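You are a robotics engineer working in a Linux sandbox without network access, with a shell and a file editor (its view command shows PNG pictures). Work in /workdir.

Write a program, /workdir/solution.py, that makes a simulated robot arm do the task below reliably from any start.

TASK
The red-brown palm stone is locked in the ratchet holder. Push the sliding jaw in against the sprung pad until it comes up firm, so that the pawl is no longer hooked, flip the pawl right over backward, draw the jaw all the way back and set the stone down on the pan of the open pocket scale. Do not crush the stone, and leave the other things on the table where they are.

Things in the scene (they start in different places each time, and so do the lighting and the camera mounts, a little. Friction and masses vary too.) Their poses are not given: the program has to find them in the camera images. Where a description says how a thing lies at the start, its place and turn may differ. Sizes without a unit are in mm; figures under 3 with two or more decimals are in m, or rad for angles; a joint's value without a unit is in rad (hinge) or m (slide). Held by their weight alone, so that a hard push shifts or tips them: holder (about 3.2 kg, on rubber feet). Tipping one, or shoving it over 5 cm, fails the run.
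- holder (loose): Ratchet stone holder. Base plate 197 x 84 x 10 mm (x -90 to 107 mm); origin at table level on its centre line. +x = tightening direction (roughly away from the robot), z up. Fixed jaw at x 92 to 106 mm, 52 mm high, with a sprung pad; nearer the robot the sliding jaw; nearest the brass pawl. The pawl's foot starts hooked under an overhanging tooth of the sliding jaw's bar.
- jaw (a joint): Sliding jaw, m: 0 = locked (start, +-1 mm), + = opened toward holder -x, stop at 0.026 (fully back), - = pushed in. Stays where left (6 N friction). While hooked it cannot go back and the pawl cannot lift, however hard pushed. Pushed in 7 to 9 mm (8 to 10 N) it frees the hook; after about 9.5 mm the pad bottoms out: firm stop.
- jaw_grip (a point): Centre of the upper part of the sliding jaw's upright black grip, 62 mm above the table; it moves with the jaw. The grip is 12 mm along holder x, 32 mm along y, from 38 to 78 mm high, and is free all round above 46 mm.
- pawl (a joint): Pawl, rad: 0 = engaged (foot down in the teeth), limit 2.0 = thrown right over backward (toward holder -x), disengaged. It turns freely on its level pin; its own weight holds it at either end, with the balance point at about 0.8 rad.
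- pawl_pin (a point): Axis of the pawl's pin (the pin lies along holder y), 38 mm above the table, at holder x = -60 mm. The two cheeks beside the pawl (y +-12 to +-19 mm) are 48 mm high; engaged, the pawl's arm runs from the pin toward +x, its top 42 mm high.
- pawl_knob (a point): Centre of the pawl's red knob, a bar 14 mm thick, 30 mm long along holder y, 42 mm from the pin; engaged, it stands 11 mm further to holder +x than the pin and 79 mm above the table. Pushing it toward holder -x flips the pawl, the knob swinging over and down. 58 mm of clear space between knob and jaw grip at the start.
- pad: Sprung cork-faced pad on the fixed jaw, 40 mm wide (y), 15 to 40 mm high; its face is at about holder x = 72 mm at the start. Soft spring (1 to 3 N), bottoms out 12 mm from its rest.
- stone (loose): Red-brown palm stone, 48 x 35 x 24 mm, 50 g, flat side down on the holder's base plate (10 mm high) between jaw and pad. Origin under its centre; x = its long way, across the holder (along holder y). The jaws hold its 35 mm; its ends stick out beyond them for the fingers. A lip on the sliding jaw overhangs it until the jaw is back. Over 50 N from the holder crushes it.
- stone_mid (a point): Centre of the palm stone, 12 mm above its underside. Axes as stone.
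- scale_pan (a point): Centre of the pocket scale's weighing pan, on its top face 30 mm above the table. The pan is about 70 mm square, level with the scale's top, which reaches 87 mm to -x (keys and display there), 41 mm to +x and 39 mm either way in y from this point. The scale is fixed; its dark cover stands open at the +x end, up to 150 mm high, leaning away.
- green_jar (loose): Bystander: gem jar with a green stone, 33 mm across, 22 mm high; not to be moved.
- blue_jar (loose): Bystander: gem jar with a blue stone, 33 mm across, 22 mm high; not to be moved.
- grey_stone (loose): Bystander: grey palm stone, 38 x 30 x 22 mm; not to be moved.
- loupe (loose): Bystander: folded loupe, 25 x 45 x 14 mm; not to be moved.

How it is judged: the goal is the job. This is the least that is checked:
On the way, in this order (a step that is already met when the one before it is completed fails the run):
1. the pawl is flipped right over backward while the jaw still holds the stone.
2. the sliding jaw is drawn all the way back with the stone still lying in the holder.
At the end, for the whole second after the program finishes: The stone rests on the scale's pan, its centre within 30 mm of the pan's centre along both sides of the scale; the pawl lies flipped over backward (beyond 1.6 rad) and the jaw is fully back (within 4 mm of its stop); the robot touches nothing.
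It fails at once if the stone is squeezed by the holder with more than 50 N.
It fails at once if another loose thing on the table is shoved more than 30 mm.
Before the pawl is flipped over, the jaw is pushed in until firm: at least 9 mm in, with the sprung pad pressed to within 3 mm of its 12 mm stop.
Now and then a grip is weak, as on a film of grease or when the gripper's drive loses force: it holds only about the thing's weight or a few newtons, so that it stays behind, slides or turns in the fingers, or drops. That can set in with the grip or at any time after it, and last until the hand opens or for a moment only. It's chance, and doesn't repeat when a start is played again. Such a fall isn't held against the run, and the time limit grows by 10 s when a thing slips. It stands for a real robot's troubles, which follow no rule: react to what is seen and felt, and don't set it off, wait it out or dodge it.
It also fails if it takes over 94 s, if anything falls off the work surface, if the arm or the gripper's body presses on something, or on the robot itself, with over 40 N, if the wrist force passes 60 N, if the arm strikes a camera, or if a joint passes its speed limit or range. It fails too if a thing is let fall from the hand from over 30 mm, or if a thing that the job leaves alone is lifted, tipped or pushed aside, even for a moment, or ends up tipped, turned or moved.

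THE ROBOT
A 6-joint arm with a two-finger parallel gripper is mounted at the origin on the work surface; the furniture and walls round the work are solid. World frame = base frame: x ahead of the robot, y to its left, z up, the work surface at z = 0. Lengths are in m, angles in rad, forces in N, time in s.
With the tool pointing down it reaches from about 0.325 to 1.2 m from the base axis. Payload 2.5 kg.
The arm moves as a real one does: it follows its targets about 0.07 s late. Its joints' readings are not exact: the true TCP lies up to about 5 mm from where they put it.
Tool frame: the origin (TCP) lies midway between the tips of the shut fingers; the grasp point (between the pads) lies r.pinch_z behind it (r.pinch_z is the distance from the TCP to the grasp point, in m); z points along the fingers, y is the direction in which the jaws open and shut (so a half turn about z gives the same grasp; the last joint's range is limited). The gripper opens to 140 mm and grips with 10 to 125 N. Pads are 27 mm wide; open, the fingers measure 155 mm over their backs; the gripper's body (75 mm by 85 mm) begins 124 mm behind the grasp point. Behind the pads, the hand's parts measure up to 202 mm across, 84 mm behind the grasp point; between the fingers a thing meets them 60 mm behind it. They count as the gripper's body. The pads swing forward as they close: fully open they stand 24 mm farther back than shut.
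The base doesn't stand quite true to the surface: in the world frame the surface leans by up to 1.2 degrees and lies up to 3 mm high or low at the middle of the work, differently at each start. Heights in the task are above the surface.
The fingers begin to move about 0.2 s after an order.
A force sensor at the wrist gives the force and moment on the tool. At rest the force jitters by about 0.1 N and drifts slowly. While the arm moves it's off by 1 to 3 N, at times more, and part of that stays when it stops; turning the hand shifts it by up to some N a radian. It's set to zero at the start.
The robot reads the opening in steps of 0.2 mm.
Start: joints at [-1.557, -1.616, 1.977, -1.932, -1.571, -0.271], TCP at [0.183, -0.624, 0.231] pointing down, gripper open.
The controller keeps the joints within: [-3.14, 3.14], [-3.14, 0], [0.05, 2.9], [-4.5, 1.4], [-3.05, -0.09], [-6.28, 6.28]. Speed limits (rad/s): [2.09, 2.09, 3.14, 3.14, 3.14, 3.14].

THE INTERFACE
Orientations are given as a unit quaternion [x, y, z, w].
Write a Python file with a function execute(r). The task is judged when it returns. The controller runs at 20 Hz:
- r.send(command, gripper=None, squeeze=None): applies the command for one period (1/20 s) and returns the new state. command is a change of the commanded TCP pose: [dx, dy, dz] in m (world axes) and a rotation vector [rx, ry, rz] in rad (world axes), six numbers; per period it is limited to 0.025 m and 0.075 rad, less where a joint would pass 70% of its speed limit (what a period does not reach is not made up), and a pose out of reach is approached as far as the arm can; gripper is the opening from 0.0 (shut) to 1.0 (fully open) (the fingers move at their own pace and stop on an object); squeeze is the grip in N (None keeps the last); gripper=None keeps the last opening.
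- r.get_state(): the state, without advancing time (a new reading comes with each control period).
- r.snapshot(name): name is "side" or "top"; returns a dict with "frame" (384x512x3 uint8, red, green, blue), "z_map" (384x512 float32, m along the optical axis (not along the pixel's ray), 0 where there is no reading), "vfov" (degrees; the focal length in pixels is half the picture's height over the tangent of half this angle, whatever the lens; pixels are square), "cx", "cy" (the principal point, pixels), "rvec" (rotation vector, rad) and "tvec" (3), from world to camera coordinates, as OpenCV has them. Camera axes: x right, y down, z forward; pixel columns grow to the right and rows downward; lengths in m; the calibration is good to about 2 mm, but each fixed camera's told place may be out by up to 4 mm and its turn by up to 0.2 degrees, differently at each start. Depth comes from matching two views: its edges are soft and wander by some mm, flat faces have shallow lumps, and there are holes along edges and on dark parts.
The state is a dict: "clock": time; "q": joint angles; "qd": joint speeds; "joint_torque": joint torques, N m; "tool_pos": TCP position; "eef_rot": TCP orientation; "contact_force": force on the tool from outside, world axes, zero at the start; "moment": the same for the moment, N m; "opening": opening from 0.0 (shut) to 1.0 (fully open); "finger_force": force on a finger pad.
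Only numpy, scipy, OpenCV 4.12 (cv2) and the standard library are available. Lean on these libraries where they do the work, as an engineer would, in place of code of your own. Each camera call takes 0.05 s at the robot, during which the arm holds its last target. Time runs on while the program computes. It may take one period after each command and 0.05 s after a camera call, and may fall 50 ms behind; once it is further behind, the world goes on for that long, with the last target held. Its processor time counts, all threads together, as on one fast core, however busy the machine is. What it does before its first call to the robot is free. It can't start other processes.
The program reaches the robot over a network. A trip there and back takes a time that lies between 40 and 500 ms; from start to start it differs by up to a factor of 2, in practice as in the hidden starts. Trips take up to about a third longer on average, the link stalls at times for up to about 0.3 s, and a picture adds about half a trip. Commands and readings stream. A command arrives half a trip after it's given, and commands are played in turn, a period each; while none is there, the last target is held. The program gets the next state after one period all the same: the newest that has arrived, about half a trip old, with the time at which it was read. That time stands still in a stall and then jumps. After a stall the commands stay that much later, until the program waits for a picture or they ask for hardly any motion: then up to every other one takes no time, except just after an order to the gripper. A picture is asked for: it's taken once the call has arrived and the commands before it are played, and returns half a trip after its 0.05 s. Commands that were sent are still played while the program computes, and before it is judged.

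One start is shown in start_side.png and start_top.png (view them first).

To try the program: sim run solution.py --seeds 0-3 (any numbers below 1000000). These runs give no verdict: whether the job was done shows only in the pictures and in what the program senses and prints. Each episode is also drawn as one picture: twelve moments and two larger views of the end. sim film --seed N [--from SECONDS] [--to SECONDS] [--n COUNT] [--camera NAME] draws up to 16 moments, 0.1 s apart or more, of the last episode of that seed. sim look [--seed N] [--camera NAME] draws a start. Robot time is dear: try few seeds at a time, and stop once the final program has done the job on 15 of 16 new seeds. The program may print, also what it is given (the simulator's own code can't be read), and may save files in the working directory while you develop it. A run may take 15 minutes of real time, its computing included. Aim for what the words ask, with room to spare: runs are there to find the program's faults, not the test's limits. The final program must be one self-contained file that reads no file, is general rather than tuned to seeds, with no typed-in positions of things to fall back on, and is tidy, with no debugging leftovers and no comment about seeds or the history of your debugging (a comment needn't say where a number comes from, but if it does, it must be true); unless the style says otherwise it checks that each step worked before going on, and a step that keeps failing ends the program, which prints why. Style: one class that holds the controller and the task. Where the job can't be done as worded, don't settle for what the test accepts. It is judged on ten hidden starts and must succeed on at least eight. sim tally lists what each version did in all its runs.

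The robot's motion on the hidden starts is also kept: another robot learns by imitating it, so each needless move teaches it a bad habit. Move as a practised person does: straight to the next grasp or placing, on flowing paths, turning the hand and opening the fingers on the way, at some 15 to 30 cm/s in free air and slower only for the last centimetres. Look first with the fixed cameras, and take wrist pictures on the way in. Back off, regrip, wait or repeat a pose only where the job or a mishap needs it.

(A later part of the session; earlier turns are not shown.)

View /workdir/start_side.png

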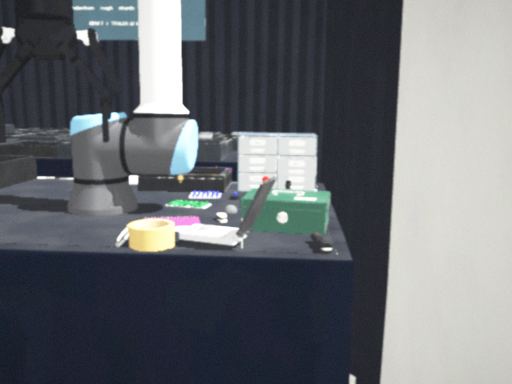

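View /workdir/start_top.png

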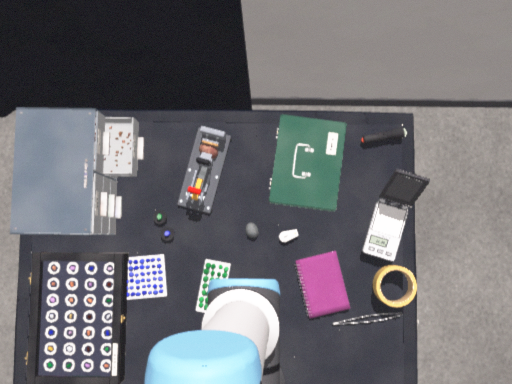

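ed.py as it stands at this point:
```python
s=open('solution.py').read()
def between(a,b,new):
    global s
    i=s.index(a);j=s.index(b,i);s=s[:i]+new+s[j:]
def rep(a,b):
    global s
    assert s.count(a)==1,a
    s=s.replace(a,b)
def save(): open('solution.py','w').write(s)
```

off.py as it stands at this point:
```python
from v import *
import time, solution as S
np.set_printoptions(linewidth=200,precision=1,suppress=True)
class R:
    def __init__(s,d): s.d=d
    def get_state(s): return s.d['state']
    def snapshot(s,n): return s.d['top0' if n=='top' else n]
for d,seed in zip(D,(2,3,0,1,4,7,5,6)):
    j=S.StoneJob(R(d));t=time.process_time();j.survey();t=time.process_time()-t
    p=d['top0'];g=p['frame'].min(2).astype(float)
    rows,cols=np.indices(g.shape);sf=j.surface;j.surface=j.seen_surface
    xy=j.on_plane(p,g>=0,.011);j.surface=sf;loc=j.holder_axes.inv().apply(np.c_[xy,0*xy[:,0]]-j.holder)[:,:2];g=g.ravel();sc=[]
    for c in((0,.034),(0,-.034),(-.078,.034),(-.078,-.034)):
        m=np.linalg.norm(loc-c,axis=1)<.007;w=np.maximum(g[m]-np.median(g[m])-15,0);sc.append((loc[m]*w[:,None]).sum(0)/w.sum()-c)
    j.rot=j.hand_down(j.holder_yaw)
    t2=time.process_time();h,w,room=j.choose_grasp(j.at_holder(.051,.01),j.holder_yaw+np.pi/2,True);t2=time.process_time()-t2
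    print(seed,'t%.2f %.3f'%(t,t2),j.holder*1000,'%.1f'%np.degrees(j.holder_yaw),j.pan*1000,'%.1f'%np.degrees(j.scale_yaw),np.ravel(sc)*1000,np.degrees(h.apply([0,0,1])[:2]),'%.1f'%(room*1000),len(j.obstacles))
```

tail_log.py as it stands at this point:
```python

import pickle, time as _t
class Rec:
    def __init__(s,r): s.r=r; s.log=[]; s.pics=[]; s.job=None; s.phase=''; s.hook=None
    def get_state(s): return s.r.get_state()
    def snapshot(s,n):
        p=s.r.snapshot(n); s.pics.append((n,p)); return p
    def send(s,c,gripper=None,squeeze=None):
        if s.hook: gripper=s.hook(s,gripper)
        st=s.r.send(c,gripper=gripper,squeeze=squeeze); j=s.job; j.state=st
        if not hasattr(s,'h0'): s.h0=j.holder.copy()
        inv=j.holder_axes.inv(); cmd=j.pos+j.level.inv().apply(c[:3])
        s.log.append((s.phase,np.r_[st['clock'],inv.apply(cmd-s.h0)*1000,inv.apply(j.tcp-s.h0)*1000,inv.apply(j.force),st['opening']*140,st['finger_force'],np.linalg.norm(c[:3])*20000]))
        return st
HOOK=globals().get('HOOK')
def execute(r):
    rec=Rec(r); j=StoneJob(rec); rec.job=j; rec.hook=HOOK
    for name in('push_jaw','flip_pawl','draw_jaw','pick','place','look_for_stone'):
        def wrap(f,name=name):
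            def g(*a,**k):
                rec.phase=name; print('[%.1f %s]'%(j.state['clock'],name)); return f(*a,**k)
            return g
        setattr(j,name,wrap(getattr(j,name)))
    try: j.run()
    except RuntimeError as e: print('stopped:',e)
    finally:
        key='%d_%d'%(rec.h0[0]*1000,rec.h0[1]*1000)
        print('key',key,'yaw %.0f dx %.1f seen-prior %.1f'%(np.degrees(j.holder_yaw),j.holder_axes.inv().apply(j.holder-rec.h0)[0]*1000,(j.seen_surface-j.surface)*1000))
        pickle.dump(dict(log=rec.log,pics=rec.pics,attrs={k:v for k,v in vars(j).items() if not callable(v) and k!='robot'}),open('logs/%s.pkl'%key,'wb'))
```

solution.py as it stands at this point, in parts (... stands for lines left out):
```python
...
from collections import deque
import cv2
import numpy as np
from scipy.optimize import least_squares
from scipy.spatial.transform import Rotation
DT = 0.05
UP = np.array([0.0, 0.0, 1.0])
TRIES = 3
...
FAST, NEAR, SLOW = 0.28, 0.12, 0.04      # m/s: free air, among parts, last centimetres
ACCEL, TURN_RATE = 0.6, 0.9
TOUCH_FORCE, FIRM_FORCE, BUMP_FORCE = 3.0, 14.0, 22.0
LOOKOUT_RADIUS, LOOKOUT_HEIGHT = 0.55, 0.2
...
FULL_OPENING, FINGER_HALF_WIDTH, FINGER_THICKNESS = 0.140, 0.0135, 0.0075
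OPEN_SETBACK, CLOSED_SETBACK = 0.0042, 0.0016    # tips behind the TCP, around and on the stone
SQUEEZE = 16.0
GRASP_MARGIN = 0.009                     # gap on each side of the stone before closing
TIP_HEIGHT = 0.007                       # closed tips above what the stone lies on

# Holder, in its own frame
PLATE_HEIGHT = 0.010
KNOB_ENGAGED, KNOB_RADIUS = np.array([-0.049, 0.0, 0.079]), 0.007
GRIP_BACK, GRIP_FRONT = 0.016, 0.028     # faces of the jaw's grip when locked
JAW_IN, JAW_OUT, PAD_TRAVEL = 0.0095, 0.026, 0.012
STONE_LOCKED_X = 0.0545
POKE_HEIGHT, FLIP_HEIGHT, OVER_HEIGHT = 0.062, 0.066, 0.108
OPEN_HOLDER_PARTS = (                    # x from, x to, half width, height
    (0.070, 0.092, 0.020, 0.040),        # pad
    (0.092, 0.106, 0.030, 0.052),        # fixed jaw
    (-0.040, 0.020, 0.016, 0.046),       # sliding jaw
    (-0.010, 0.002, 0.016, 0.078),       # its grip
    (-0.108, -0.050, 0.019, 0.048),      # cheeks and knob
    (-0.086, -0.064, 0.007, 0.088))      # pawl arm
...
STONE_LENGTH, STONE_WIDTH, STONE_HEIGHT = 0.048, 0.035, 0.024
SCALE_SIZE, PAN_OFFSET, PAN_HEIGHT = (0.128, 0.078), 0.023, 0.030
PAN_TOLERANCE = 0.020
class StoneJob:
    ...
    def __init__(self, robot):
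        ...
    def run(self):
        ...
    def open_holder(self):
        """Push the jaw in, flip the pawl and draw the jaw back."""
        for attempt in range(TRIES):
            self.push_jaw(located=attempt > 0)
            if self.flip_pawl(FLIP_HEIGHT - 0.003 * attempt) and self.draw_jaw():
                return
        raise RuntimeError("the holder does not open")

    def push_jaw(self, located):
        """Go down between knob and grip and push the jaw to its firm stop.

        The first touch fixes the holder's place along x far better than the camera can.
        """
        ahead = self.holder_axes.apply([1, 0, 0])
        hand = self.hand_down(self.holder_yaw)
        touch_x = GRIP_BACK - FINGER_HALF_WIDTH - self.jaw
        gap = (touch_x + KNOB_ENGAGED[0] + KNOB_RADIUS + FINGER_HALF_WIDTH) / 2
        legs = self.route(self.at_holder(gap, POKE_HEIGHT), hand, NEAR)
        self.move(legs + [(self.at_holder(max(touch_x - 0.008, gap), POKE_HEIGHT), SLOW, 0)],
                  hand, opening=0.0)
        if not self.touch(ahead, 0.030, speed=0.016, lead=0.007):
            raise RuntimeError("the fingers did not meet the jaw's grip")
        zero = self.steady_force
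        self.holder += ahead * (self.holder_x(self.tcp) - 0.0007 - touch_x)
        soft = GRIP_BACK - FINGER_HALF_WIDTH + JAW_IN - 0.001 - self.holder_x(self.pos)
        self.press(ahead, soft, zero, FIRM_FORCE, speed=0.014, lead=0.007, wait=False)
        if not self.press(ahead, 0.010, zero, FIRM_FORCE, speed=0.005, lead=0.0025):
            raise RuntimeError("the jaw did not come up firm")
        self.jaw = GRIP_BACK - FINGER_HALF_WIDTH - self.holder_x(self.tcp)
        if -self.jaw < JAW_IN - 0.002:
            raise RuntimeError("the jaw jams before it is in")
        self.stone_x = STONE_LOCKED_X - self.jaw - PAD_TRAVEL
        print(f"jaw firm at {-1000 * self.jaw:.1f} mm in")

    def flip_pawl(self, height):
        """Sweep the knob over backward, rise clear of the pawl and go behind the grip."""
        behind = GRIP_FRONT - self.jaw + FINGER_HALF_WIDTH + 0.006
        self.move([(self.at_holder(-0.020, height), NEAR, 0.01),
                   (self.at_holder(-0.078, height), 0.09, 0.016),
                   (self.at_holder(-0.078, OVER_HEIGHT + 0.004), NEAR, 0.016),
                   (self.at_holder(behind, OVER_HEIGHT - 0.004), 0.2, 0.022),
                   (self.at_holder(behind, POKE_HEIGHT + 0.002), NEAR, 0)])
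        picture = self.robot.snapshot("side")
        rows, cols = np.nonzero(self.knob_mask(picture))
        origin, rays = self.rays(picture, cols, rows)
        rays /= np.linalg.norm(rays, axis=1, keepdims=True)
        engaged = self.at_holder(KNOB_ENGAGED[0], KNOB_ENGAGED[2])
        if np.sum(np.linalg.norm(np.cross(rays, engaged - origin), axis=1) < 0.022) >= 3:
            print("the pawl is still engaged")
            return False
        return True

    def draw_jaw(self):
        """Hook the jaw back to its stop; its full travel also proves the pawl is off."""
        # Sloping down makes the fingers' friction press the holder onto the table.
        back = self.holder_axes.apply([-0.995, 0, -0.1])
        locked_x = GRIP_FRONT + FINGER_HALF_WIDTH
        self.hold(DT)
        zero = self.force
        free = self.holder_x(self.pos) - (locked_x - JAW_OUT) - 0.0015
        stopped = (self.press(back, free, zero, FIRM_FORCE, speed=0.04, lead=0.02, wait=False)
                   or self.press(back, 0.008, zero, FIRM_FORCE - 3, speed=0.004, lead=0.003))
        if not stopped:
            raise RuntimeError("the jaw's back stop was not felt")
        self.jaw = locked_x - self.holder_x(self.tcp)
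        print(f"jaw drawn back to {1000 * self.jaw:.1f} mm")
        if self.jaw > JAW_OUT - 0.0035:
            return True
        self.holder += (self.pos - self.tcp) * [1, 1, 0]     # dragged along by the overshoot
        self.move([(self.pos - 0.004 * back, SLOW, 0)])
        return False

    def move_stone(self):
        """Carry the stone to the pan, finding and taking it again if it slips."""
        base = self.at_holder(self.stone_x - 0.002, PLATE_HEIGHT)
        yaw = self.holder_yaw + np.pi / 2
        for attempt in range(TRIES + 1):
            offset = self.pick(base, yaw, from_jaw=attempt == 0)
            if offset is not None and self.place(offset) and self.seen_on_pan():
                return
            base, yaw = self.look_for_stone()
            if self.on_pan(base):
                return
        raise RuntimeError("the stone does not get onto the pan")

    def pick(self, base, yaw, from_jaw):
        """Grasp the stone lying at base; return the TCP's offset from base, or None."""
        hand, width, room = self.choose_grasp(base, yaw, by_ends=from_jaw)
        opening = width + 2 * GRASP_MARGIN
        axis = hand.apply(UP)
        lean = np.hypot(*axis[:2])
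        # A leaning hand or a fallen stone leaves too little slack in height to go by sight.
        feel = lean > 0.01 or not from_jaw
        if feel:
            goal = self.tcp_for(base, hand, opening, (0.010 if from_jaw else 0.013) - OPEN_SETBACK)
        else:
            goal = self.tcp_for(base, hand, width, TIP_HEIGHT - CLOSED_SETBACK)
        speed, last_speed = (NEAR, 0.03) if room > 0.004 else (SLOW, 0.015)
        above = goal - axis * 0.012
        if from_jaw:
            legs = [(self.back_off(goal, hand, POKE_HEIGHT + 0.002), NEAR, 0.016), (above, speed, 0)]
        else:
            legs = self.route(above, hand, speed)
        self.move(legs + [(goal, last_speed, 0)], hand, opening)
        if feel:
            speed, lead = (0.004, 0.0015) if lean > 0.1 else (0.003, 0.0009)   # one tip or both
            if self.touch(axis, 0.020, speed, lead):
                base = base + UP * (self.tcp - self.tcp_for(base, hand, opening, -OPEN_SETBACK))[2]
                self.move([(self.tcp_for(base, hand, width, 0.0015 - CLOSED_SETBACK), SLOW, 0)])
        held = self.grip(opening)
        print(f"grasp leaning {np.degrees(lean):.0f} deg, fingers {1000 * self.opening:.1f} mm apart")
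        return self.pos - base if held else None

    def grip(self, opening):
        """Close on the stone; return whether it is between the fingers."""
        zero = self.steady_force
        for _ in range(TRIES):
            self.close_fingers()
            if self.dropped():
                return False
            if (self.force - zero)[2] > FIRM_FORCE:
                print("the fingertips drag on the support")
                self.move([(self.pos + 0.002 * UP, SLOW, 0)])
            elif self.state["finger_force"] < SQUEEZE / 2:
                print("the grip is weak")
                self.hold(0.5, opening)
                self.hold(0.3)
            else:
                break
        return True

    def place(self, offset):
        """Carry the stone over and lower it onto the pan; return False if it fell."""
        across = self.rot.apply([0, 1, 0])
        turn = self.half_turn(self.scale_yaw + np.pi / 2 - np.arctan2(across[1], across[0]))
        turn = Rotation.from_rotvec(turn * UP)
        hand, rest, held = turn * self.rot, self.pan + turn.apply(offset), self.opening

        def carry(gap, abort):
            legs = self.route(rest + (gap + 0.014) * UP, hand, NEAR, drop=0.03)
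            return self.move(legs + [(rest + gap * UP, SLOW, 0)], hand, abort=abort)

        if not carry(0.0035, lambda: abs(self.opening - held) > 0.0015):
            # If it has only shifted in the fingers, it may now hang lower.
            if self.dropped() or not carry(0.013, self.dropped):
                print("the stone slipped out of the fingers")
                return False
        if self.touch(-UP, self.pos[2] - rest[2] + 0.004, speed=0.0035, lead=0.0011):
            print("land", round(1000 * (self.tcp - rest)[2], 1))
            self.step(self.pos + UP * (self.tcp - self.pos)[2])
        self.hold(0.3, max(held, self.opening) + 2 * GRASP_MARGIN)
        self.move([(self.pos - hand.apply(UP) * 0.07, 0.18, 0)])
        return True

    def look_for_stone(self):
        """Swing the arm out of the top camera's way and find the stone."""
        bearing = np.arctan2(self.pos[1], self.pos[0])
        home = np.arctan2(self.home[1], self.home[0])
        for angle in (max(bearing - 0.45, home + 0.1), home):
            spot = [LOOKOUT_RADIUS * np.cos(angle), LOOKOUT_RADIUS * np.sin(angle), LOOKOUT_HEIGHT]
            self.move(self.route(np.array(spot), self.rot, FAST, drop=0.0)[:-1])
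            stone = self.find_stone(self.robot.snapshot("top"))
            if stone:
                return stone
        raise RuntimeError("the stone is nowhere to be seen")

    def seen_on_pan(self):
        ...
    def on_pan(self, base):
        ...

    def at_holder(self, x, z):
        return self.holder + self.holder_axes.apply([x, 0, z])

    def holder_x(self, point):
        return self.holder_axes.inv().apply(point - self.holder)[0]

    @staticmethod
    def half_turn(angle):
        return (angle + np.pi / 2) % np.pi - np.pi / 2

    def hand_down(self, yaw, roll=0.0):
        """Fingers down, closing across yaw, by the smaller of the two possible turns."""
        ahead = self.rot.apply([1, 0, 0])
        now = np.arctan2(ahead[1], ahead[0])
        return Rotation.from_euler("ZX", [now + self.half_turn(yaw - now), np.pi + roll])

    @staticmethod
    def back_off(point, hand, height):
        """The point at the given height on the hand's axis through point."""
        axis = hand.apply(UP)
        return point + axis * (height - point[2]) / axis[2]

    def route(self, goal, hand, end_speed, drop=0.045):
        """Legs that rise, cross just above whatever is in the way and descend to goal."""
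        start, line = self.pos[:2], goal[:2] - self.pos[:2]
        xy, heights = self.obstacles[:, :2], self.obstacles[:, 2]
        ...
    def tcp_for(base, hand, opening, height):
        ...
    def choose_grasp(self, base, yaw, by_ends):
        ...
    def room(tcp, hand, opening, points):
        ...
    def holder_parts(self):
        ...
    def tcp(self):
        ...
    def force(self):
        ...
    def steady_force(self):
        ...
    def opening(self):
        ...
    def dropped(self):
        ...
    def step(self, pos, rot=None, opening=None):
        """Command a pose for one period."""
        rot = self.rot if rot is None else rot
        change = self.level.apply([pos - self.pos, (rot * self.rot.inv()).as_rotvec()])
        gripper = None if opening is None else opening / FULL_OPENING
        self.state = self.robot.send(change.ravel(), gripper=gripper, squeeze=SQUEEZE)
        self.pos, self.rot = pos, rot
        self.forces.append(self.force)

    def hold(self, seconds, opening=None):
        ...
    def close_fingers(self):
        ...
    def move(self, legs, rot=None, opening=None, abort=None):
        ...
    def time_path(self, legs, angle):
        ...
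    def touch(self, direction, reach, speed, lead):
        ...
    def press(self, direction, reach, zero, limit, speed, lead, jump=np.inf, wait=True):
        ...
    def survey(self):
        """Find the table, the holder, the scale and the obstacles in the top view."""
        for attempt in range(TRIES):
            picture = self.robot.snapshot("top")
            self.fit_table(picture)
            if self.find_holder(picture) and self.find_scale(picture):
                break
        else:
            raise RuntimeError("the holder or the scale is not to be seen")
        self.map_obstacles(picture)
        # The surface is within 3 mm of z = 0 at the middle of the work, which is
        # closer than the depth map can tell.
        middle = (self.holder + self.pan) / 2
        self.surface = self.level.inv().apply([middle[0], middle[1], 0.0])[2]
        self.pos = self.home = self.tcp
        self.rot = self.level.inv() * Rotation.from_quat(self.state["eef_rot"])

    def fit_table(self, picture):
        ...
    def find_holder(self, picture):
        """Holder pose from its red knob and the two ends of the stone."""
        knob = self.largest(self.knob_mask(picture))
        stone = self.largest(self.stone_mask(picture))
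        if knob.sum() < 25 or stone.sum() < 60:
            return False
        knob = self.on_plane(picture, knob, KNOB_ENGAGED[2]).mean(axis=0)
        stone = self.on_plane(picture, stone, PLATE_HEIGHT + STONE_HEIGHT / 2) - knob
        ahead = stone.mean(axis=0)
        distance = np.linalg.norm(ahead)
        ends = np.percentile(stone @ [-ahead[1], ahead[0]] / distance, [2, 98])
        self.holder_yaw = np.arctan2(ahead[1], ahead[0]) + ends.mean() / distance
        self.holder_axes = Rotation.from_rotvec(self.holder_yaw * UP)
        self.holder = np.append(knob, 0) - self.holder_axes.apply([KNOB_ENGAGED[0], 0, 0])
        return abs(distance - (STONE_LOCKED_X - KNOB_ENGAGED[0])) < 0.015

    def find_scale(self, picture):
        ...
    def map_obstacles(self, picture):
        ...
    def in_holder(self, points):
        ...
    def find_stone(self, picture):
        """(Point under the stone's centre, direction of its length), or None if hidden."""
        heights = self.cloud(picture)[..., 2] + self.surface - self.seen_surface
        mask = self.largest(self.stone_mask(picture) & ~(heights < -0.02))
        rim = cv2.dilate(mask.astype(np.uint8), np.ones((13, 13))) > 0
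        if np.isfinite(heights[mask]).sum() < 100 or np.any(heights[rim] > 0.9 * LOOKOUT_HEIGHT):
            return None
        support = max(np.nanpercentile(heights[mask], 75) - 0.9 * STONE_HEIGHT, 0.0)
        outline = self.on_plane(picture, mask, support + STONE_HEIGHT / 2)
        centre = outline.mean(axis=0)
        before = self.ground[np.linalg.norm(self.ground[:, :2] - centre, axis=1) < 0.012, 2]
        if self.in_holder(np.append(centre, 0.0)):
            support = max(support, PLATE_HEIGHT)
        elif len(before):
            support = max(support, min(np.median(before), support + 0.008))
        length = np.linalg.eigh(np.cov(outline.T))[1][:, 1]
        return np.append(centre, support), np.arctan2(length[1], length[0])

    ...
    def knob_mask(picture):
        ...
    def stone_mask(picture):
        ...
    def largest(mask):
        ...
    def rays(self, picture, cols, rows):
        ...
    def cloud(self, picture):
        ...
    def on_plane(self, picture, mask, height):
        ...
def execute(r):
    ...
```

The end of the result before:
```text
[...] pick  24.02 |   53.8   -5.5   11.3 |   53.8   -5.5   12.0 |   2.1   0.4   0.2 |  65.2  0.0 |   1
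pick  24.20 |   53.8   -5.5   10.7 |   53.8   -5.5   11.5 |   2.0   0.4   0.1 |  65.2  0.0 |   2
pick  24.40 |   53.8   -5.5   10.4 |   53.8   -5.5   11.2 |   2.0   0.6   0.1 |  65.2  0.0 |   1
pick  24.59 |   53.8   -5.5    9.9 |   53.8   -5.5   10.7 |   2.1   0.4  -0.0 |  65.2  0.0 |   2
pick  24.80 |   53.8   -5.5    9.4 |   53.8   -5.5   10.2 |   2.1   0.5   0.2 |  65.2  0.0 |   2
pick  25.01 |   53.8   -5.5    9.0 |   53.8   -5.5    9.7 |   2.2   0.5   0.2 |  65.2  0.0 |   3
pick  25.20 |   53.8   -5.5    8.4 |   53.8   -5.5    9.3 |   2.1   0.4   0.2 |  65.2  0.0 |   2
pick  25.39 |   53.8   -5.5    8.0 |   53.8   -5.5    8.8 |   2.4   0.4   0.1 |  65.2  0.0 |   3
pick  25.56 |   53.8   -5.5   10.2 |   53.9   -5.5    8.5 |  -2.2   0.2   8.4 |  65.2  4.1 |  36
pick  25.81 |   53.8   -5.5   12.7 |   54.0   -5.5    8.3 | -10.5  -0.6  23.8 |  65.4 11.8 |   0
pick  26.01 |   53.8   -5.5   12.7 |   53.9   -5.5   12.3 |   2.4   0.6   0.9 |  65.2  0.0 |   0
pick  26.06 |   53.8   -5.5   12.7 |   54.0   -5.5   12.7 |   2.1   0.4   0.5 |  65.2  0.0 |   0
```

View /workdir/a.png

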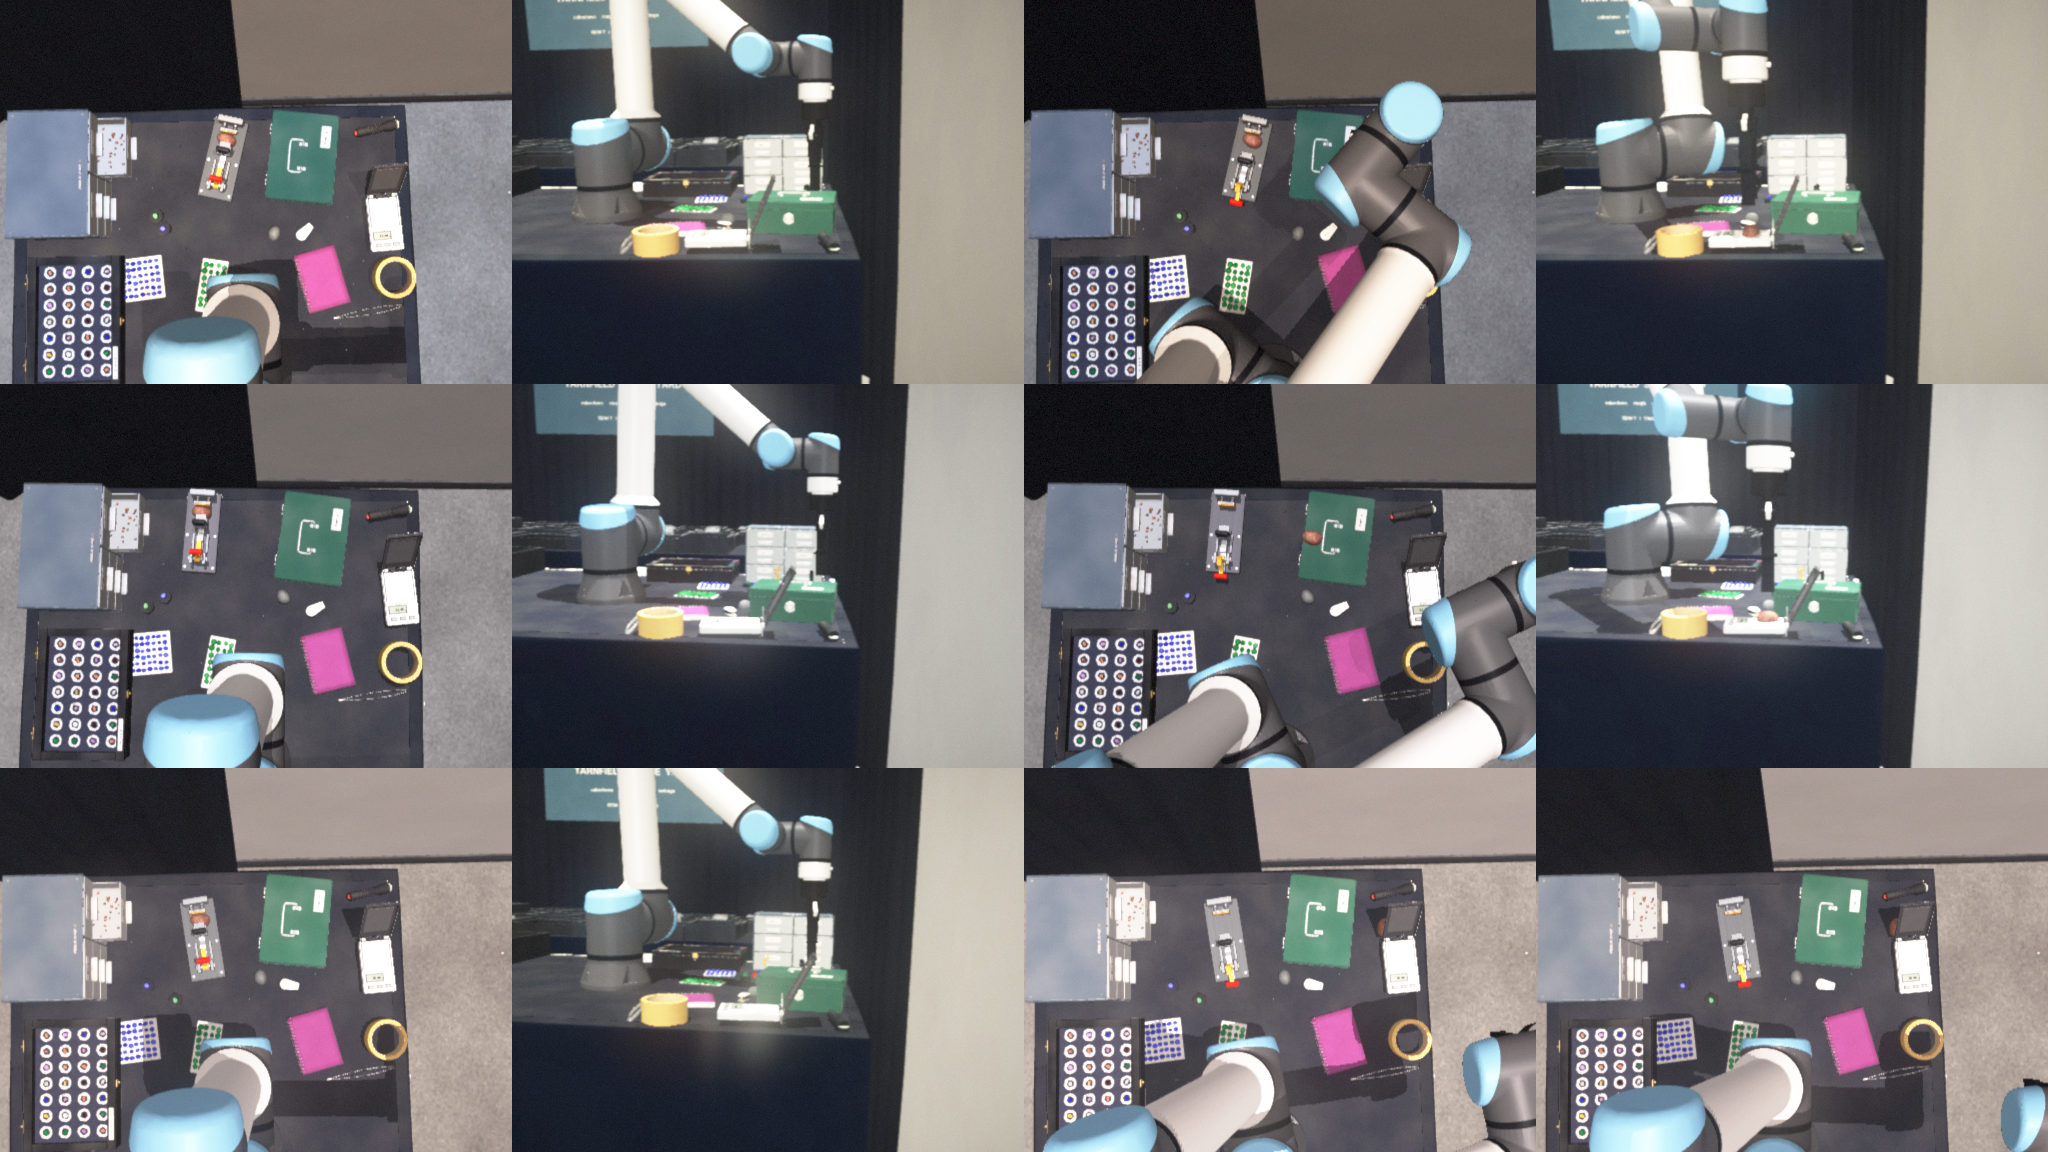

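```bash
cd /workdir; cat > v8.py <<'E'
import pickle,cv2,numpy as np,solution as S
A=[]
for k,i,box in(('525_49',2,(105,215,185,265)),('542_128',2,(100,210,260,340)),('485_84',2,(110,220,325,405))):
    d=pickle.load(open('logs/%s.pkl'%k,'rb'));j=S.StoneJob.__new__(S.StoneJob);j.__dict__.update(d['attrs']);p=d['pics'][i][1]
    st=j.find_stone(p);m=j.largest(j.stone_mask(p));print(m.sum(),st,np.degrees(j.holder_yaw))
    if st:
        h,w,room=j.choose_grasp(*st,False);print(np.degrees(st[1]),h.apply([0,1,0]),w,room)
    f=p['frame'][...,::-1].copy();g=f.copy();g[m]=(0,255,0)
    A+= [cv2.resize(x[box[0]:box[1],box[2]:box[3]],None,fx=4,fy=4,interpolation=cv2.INTER_CUBIC) for x in(f,g)]
cv2.imwrite('a.png',np.hstack(A))
E
python3 v8.py
```

View /workdir/a.png

```text
222 (array([0.57620466, 0.03156259, 0.01063144]), np.float64(1.139152451876537)) -13.12504692292826
65.26862771450519 [-1.69029076e-01 -9.85611065e-01  1.22464680e-16] 0.04724109128017371 0.009663933856537346
225 (array([ 0.52904574, -0.08089172,  0.07774397]), np.float64(1.3555184690066304)) -2.947476043095719
77.66548732611481 [ 9.76917076e-01 -2.13618881e-01  1.22464680e-16] 0.035 inf
96 None 6.064383570713528
```

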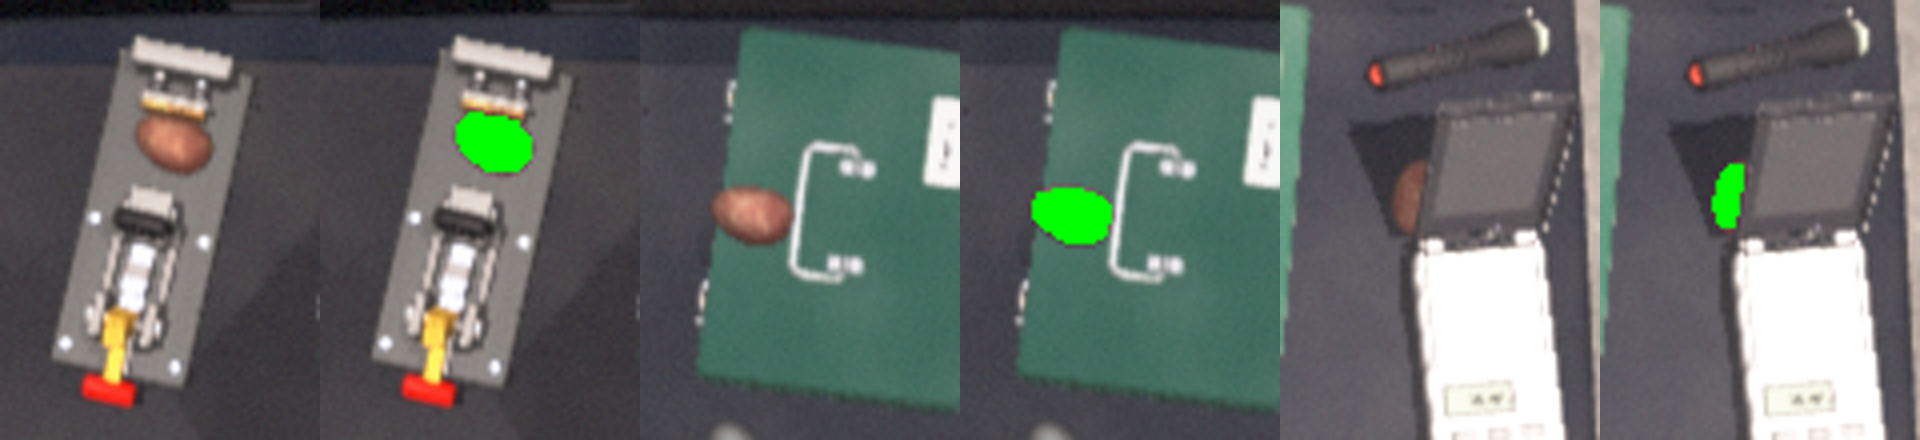

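```bash
cd /workdir; cat > edit4.py <<'E'
from ed import *
rep('self.push_jaw(located=attempt > 0)','self.push_jaw()')
between('    def push_jaw','    def flip_pawl','''    def push_jaw(self):
        """Go down between knob and grip and push the jaw to its firm stop."""
        ahead = self.holder_axes.apply([1, 0, 0])
        hand = self.hand_down(self.holder_yaw)
        already_in = self.jaw < -JAW_IN / 2
        touch_x = PUSH_X - self.jaw
        gap_x = (touch_x + KNOB_X + KNOB_RADIUS + FINGER_HALF_WIDTH) / 2
        ready_x = max(touch_x - (0.003 if already_in else 0.008), gap_x)
        legs = self.route(self.at_holder(gap_x, POKE_HEIGHT), hand, NEAR)
        self.move(legs + [(self.at_holder(ready_x, POKE_HEIGHT), SLOW, 0)], hand, opening=0.0)
        zero = self.steady_force
        if not already_in:
            if not self.touch(ahead, 0.030, speed=0.016, lead=0.007):
                raise RuntimeError("the fingers did not meet the jaw's grip")
            # The touch fixes the holder's place along x far better than the camera can.
            self.holder += ahead * (self.holder_x((self.tcp + self.last_tcp) / 2) - touch_x)
            zero = self.steady_force
            soft = PUSH_X + JAW_IN - 0.001 - self.holder_x(self.pos)
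            self.press(ahead, soft, zero, FIRM_FORCE, speed=0.014, lead=0.007, wait=False)
        firm = self.press(ahead, 0.012, zero, FIRM_FORCE, speed=0.005, lead=0.0025)
        self.jaw = PUSH_X - self.holder_x(self.tcp)
        if not firm or -self.jaw < JAW_IN - 0.002:
            raise RuntimeError("the jaw does not come up firm at the end of the pad's travel")
        self.stone_x = STONE_LOCKED_X - self.jaw - PAD_TRAVEL     # once the pad has sprung back
        print(f"jaw firm, {-1000 * self.jaw:.1f} mm in")

''')
between('KNOB_ENGAGED, KNOB_RADIUS','JAW_IN, JAW_OUT','''KNOB_X, KNOB_HEIGHT, KNOB_RADIUS = -0.049, 0.079, 0.007     # pawl engaged
PUSH_X = 0.016 - FINGER_HALF_WIDTH       # TCP with the fingers on either face
PULL_X = 0.028 + FINGER_HALF_WIDTH       # of the locked jaw's grip
''')
import ed
ed.s=ed.s.replace('KNOB_ENGAGED[0]','KNOB_X').replace('KNOB_ENGAGED[2]','KNOB_HEIGHT')
rep('behind = GRIP_FRONT - self.jaw + FINGER_HALF_WIDTH + 0.006','behind = PULL_X - self.jaw + 0.006')
rep('''        locked_x = GRIP_FRONT + FINGER_HALF_WIDTH
''','')
rep('(locked_x - JAW_OUT)','(PULL_X - JAW_OUT)')
rep('self.jaw = locked_x - ','self.jaw = PULL_X - ')
rep('self.press(back, 0.008,','self.press(back, 0.010,')
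rep('''            if offset is not None and self.place(offset) and self.seen_on_pan():''','''            doubt = 0.004 if attempt == 0 else 0.011
            if offset is not None and self.place(offset, doubt) and self.seen_on_pan():''')
rep('''                base = base + UP * (self.tcp - self.tcp_for(base, hand, opening, -OPEN_SETBACK))[2]
                self.move([(self.tcp_for(base, hand, width, 0.0015 - CLOSED_SETBACK), SLOW, 0)])
''','''                felt = base + UP * (self.tcp - self.tcp_for(base, hand, opening, -OPEN_SETBACK))[2]
                self.move([(self.tcp_for(felt, hand, width, 0.0015 - CLOSED_SETBACK), SLOW, 0)])
                # The heights assumed for plate and pan share their error, which then cancels.
                base = base if from_jaw else felt
''')
rep('''                self.hold(0.5, opening)
                self.hold(0.3)
''','''                self.hold(0.8, opening)
''')
rep('''    def place(self, offset):
        """Carry the stone over and lower it onto the pan; return False if it fell."""''','''    def place(self, offset, doubt):
        """Carry the stone to the pan, feeling the last doubt of the way down; False if it fell."""''')
rep('carry(0.0035, ','carry(doubt, ')
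rep('carry(0.013, ','carry(doubt + 0.009, ')
rep('''            print("land", round(1000 * (self.tcp - rest)[2], 1))
''','')
rep('''        self.state = self.robot.send(''','''        self.last_tcp = self.tcp
        self.state = self.robot.send(''')
rep('"the stone is nowhere to be seen"','"the stone is hidden or has left the table"')
rep('< 0.022)]\n        terms','< 0.03)]\n        terms')
rep('''        self.map_obstacles(picture)
''','''        self.map_obstacles(picture)
        self.seen_holder = self.holder.copy()
''')
rep('''        mask = self.largest(self.stone_mask(picture) & ~(heights < -0.02))''','''        mask = self.largest(self.stone_mask(picture))''')
rep('''        return np.append(centre, support), np''','''        base = np.append(centre, support) + self.holder - self.seen_holder
        return base, np''')
rep('''    @staticmethod
    def stone_mask(picture):
        hsv = cv2.cvtColor(picture["frame"], cv2.COLOR_RGB2HSV)
        mask = cv2.inRange(hsv, (0, 60, 70), (12, 150, 255))
''','''    def stone_mask(self, picture):
        hsv = cv2.cvtColor(picture["frame"], cv2.COLOR_RGB2HSV)
        mask = cv2.inRange(hsv, (0, 60, 70), (12, 150, 255))
        heights = self.cloud(picture)[..., 2]
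        mask[(heights < -0.04) | (heights > 0.17)] = 0     # floor and walls in warm light
''')
save()
E
python3 edit4.py; python3 off.py; cat >> off.py <<'E'
    pic=d['side'];rows,cols=np.nonzero(j.knob_mask(pic));o,ry=j.rays(pic,cols,rows);ry/=np.linalg.norm(ry,axis=1,keepdims=True)
    print('    engaged knob px',np.sum(np.linalg.norm(np.cross(ry,j.at_holder(S.KNOB_X,S.KNOB_HEIGHT)-o),axis=1)<.022))
E
python3 off.py | grep engaged | xargs
python3 - <<'E'
s=open('tail_log.py').read()
s=s.replace("    try: j.run()","""    t0=j.touch
    def touch(d,reach,speed,lead):
        p=j.pos.copy(); ok=t0(d,reach,speed,lead)
        if rec.phase in('place','pick'): print('  touch',ok,'after %.1f'%((j.tcp-p)@d*1000))
        return ok
    j.touch=touch
    try: j.run()""")
open('tail_log.py','w').write(s)
E
# first flip deliberately too high; in the second run the camera check is disabled too
sed 's/FLIP_HEIGHT - 0.003 \* attempt/FLIP_HEIGHT + 0.03 * (attempt == 0)/' solution.py | cat - tail_log.py > dev.py; sim run dev.py --seeds 11
sed 's/FLIP_HEIGHT - 0.003 \* attempt/FLIP_HEIGHT + 0.03 * (attempt == 0)/; s/< 0.022) >= 3/< 0.022) >= 3000/' solution.py | cat - tail_log.py > dev.py; sim run dev.py --seeds 12
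```

```text
2 t0.07 0.002 [516.  139.8   0. ] -5.7 [ 423.  -344.7   30. ] 0.9 [ 0.5 -0.6 -0.  -0.6  0.4 -0.1 -0.2  0.1] [-0. -0.] 14.1 14371
3 t0.22 0.010 [516.   90.2   0. ] 21.2 [ 408.4 -331.    30. ] 358.5 [-0.3  0.8  0.8  0.3  0.7  0.   0.5  0.2] [-0.  0.] 14.1 14341
0 t0.15 0.013 [499.3 146.5   0. ] 14.5 [ 441.5 -361.2   30. ] 340.8 [ 1.8 -0.3 -0.3 -0.3  1.5  1.4 -0.3  1.2] [ 0. -0.] 14.1 15375
1 t0.13 0.014 [485.  79.   0.] -13.8 [ 431.7 -317.5   30. ] 4.7 [ 0.1  0.4  0.8  0.4  0.1 -1.1  1.1 -0.5] [-0. -0.] 14.1 14536
4 t0.17 0.014 [517.1 158.1   0. ] -18.4 [ 439.  -325.5   30. ] 4.6 [-0.3  1.2  1.8  1.4  0.1 -0.6  1.4 -0.9] [-0. -0.] 14.1 15138
7 t0.16 0.014 [502.4 200.9   0. ] 5.9 [ 404.7 -339.6   30. ] 354.3 [ 0.7 -1.1 -0.  -0.9  0.8 -0.2  1.1  0. ] [-1.4 13.8] -0.6 14533
5 t0.16 0.014 [507.1 111.7   0. ] -20.9 [ 426.5 -334.4   30. ] 10.7 [-0.9  0.6  0.8  1.   0.1 -1.4  1.6 -0.7] [-0. -0.] 14.1 14774
6 t0.15 0.002 [506.1 175.3   0. ] -2.3 [ 386.3 -305.6   30. ] 10.8 [0.6 0.  0.  0.1 0.8 0.3 0.3 0.3] [-0. -0.] 6.9 15080
engaged knob px 8 engaged knob px 12 engaged knob px 7 engaged knob px 11 engaged knob px 10 engaged knob px 2 engaged knob px 12 engaged knob px 8
seed 11: ran (30.61 s)
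  peaks (forces smoothed over 0.04 s; joint_speed as a share of its limit): {'wrist_N': 34.46, 'joint_speed': 0.31}
  printed:
    [0.0 push_jaw]
    jaw firm, 13.7 mm in
    [7.0 flip_pawl]
    [9.6 draw_jaw]
    jaw drawn back to 3.5 mm
    [11.1 push_jaw]
    jaw firm, 10.4 mm in
    [14.9 flip_pawl]
    [17.5 draw_jaw]
    jaw drawn back to 29.1 mm
    [21.1 pick]
    grasp leaning 0 deg, fingers 44.5 mm apart
    [23.1 place]
      touch True after 4.3
    stone seen at [-6. -3. -4.] mm from the pan's centre
    key 527_37 yaw -12 dx -3.1 seen-prior -3.6
seed 11 drawn, picture: /workdir/pics/film_22_11.png
1 run
seed 12: ran (29.47 s)
  peaks (forces smoothed over 0.04 s; joint_speed as a share of its limit): {'wrist_N': 31.74, 'joint_speed': 0.33}
  printed:
    [0.0 push_jaw]
    jaw firm, 13.5 mm in
    [6.8 flip_pawl]
    [9.3 draw_jaw]
    jaw drawn back to 1.9 mm
    [10.8 push_jaw]
    jaw firm, 12.4 mm in
    [14.8 flip_pawl]
    [17.5 draw_jaw]
    jaw drawn back to 27.3 mm
    [20.5 pick]
    grasp leaning 0 deg, fingers 46.0 mm apart
    [22.3 place]
      touch True after 2.6
    stone seen at [-8.  1. -2.] mm from the pan's centre
    key 534_133 yaw -11 dx -7.4 seen-prior 7.1
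seed 12 drawn, picture: /workdir/pics/film_23_12.png
1 run
```

```bash
cd /workdir; cat > v9.py <<'E'
import pickle,cv2,numpy as np,solution as S
A=[]
for k,i in(('527_37',1),('527_37',2),('534_133',1),('534_133',2)):
    d=pickle.load(open('logs/%s.pkl'%k,'rb'));j=S.StoneJob.__new__(S.StoneJob);j.__dict__.update(d['attrs']);p=d['pics'][i][1]
    rows,cols=np.nonzero(j.knob_mask(p));o,ry=j.rays(p,cols,rows);ry/=np.linalg.norm(ry,axis=1,keepdims=True)
    print(np.sort(np.linalg.norm(np.cross(ry,j.at_holder(S.KNOB_X,S.KNOB_HEIGHT)-o),axis=1)*1000).round()[:14])
    A.append(cv2.resize(p['frame'][150:260,220:320,::-1],None,fx=5,fy=5,interpolation=cv2.INTER_NEAREST))
cv2.imwrite('a.png',np.hstack(A))
E
python3 v9.py
```

View /workdir/a.png

```text
[]
[]
[1. 2. 3. 3. 4. 4. 5. 6. 6. 6.]
[]
```

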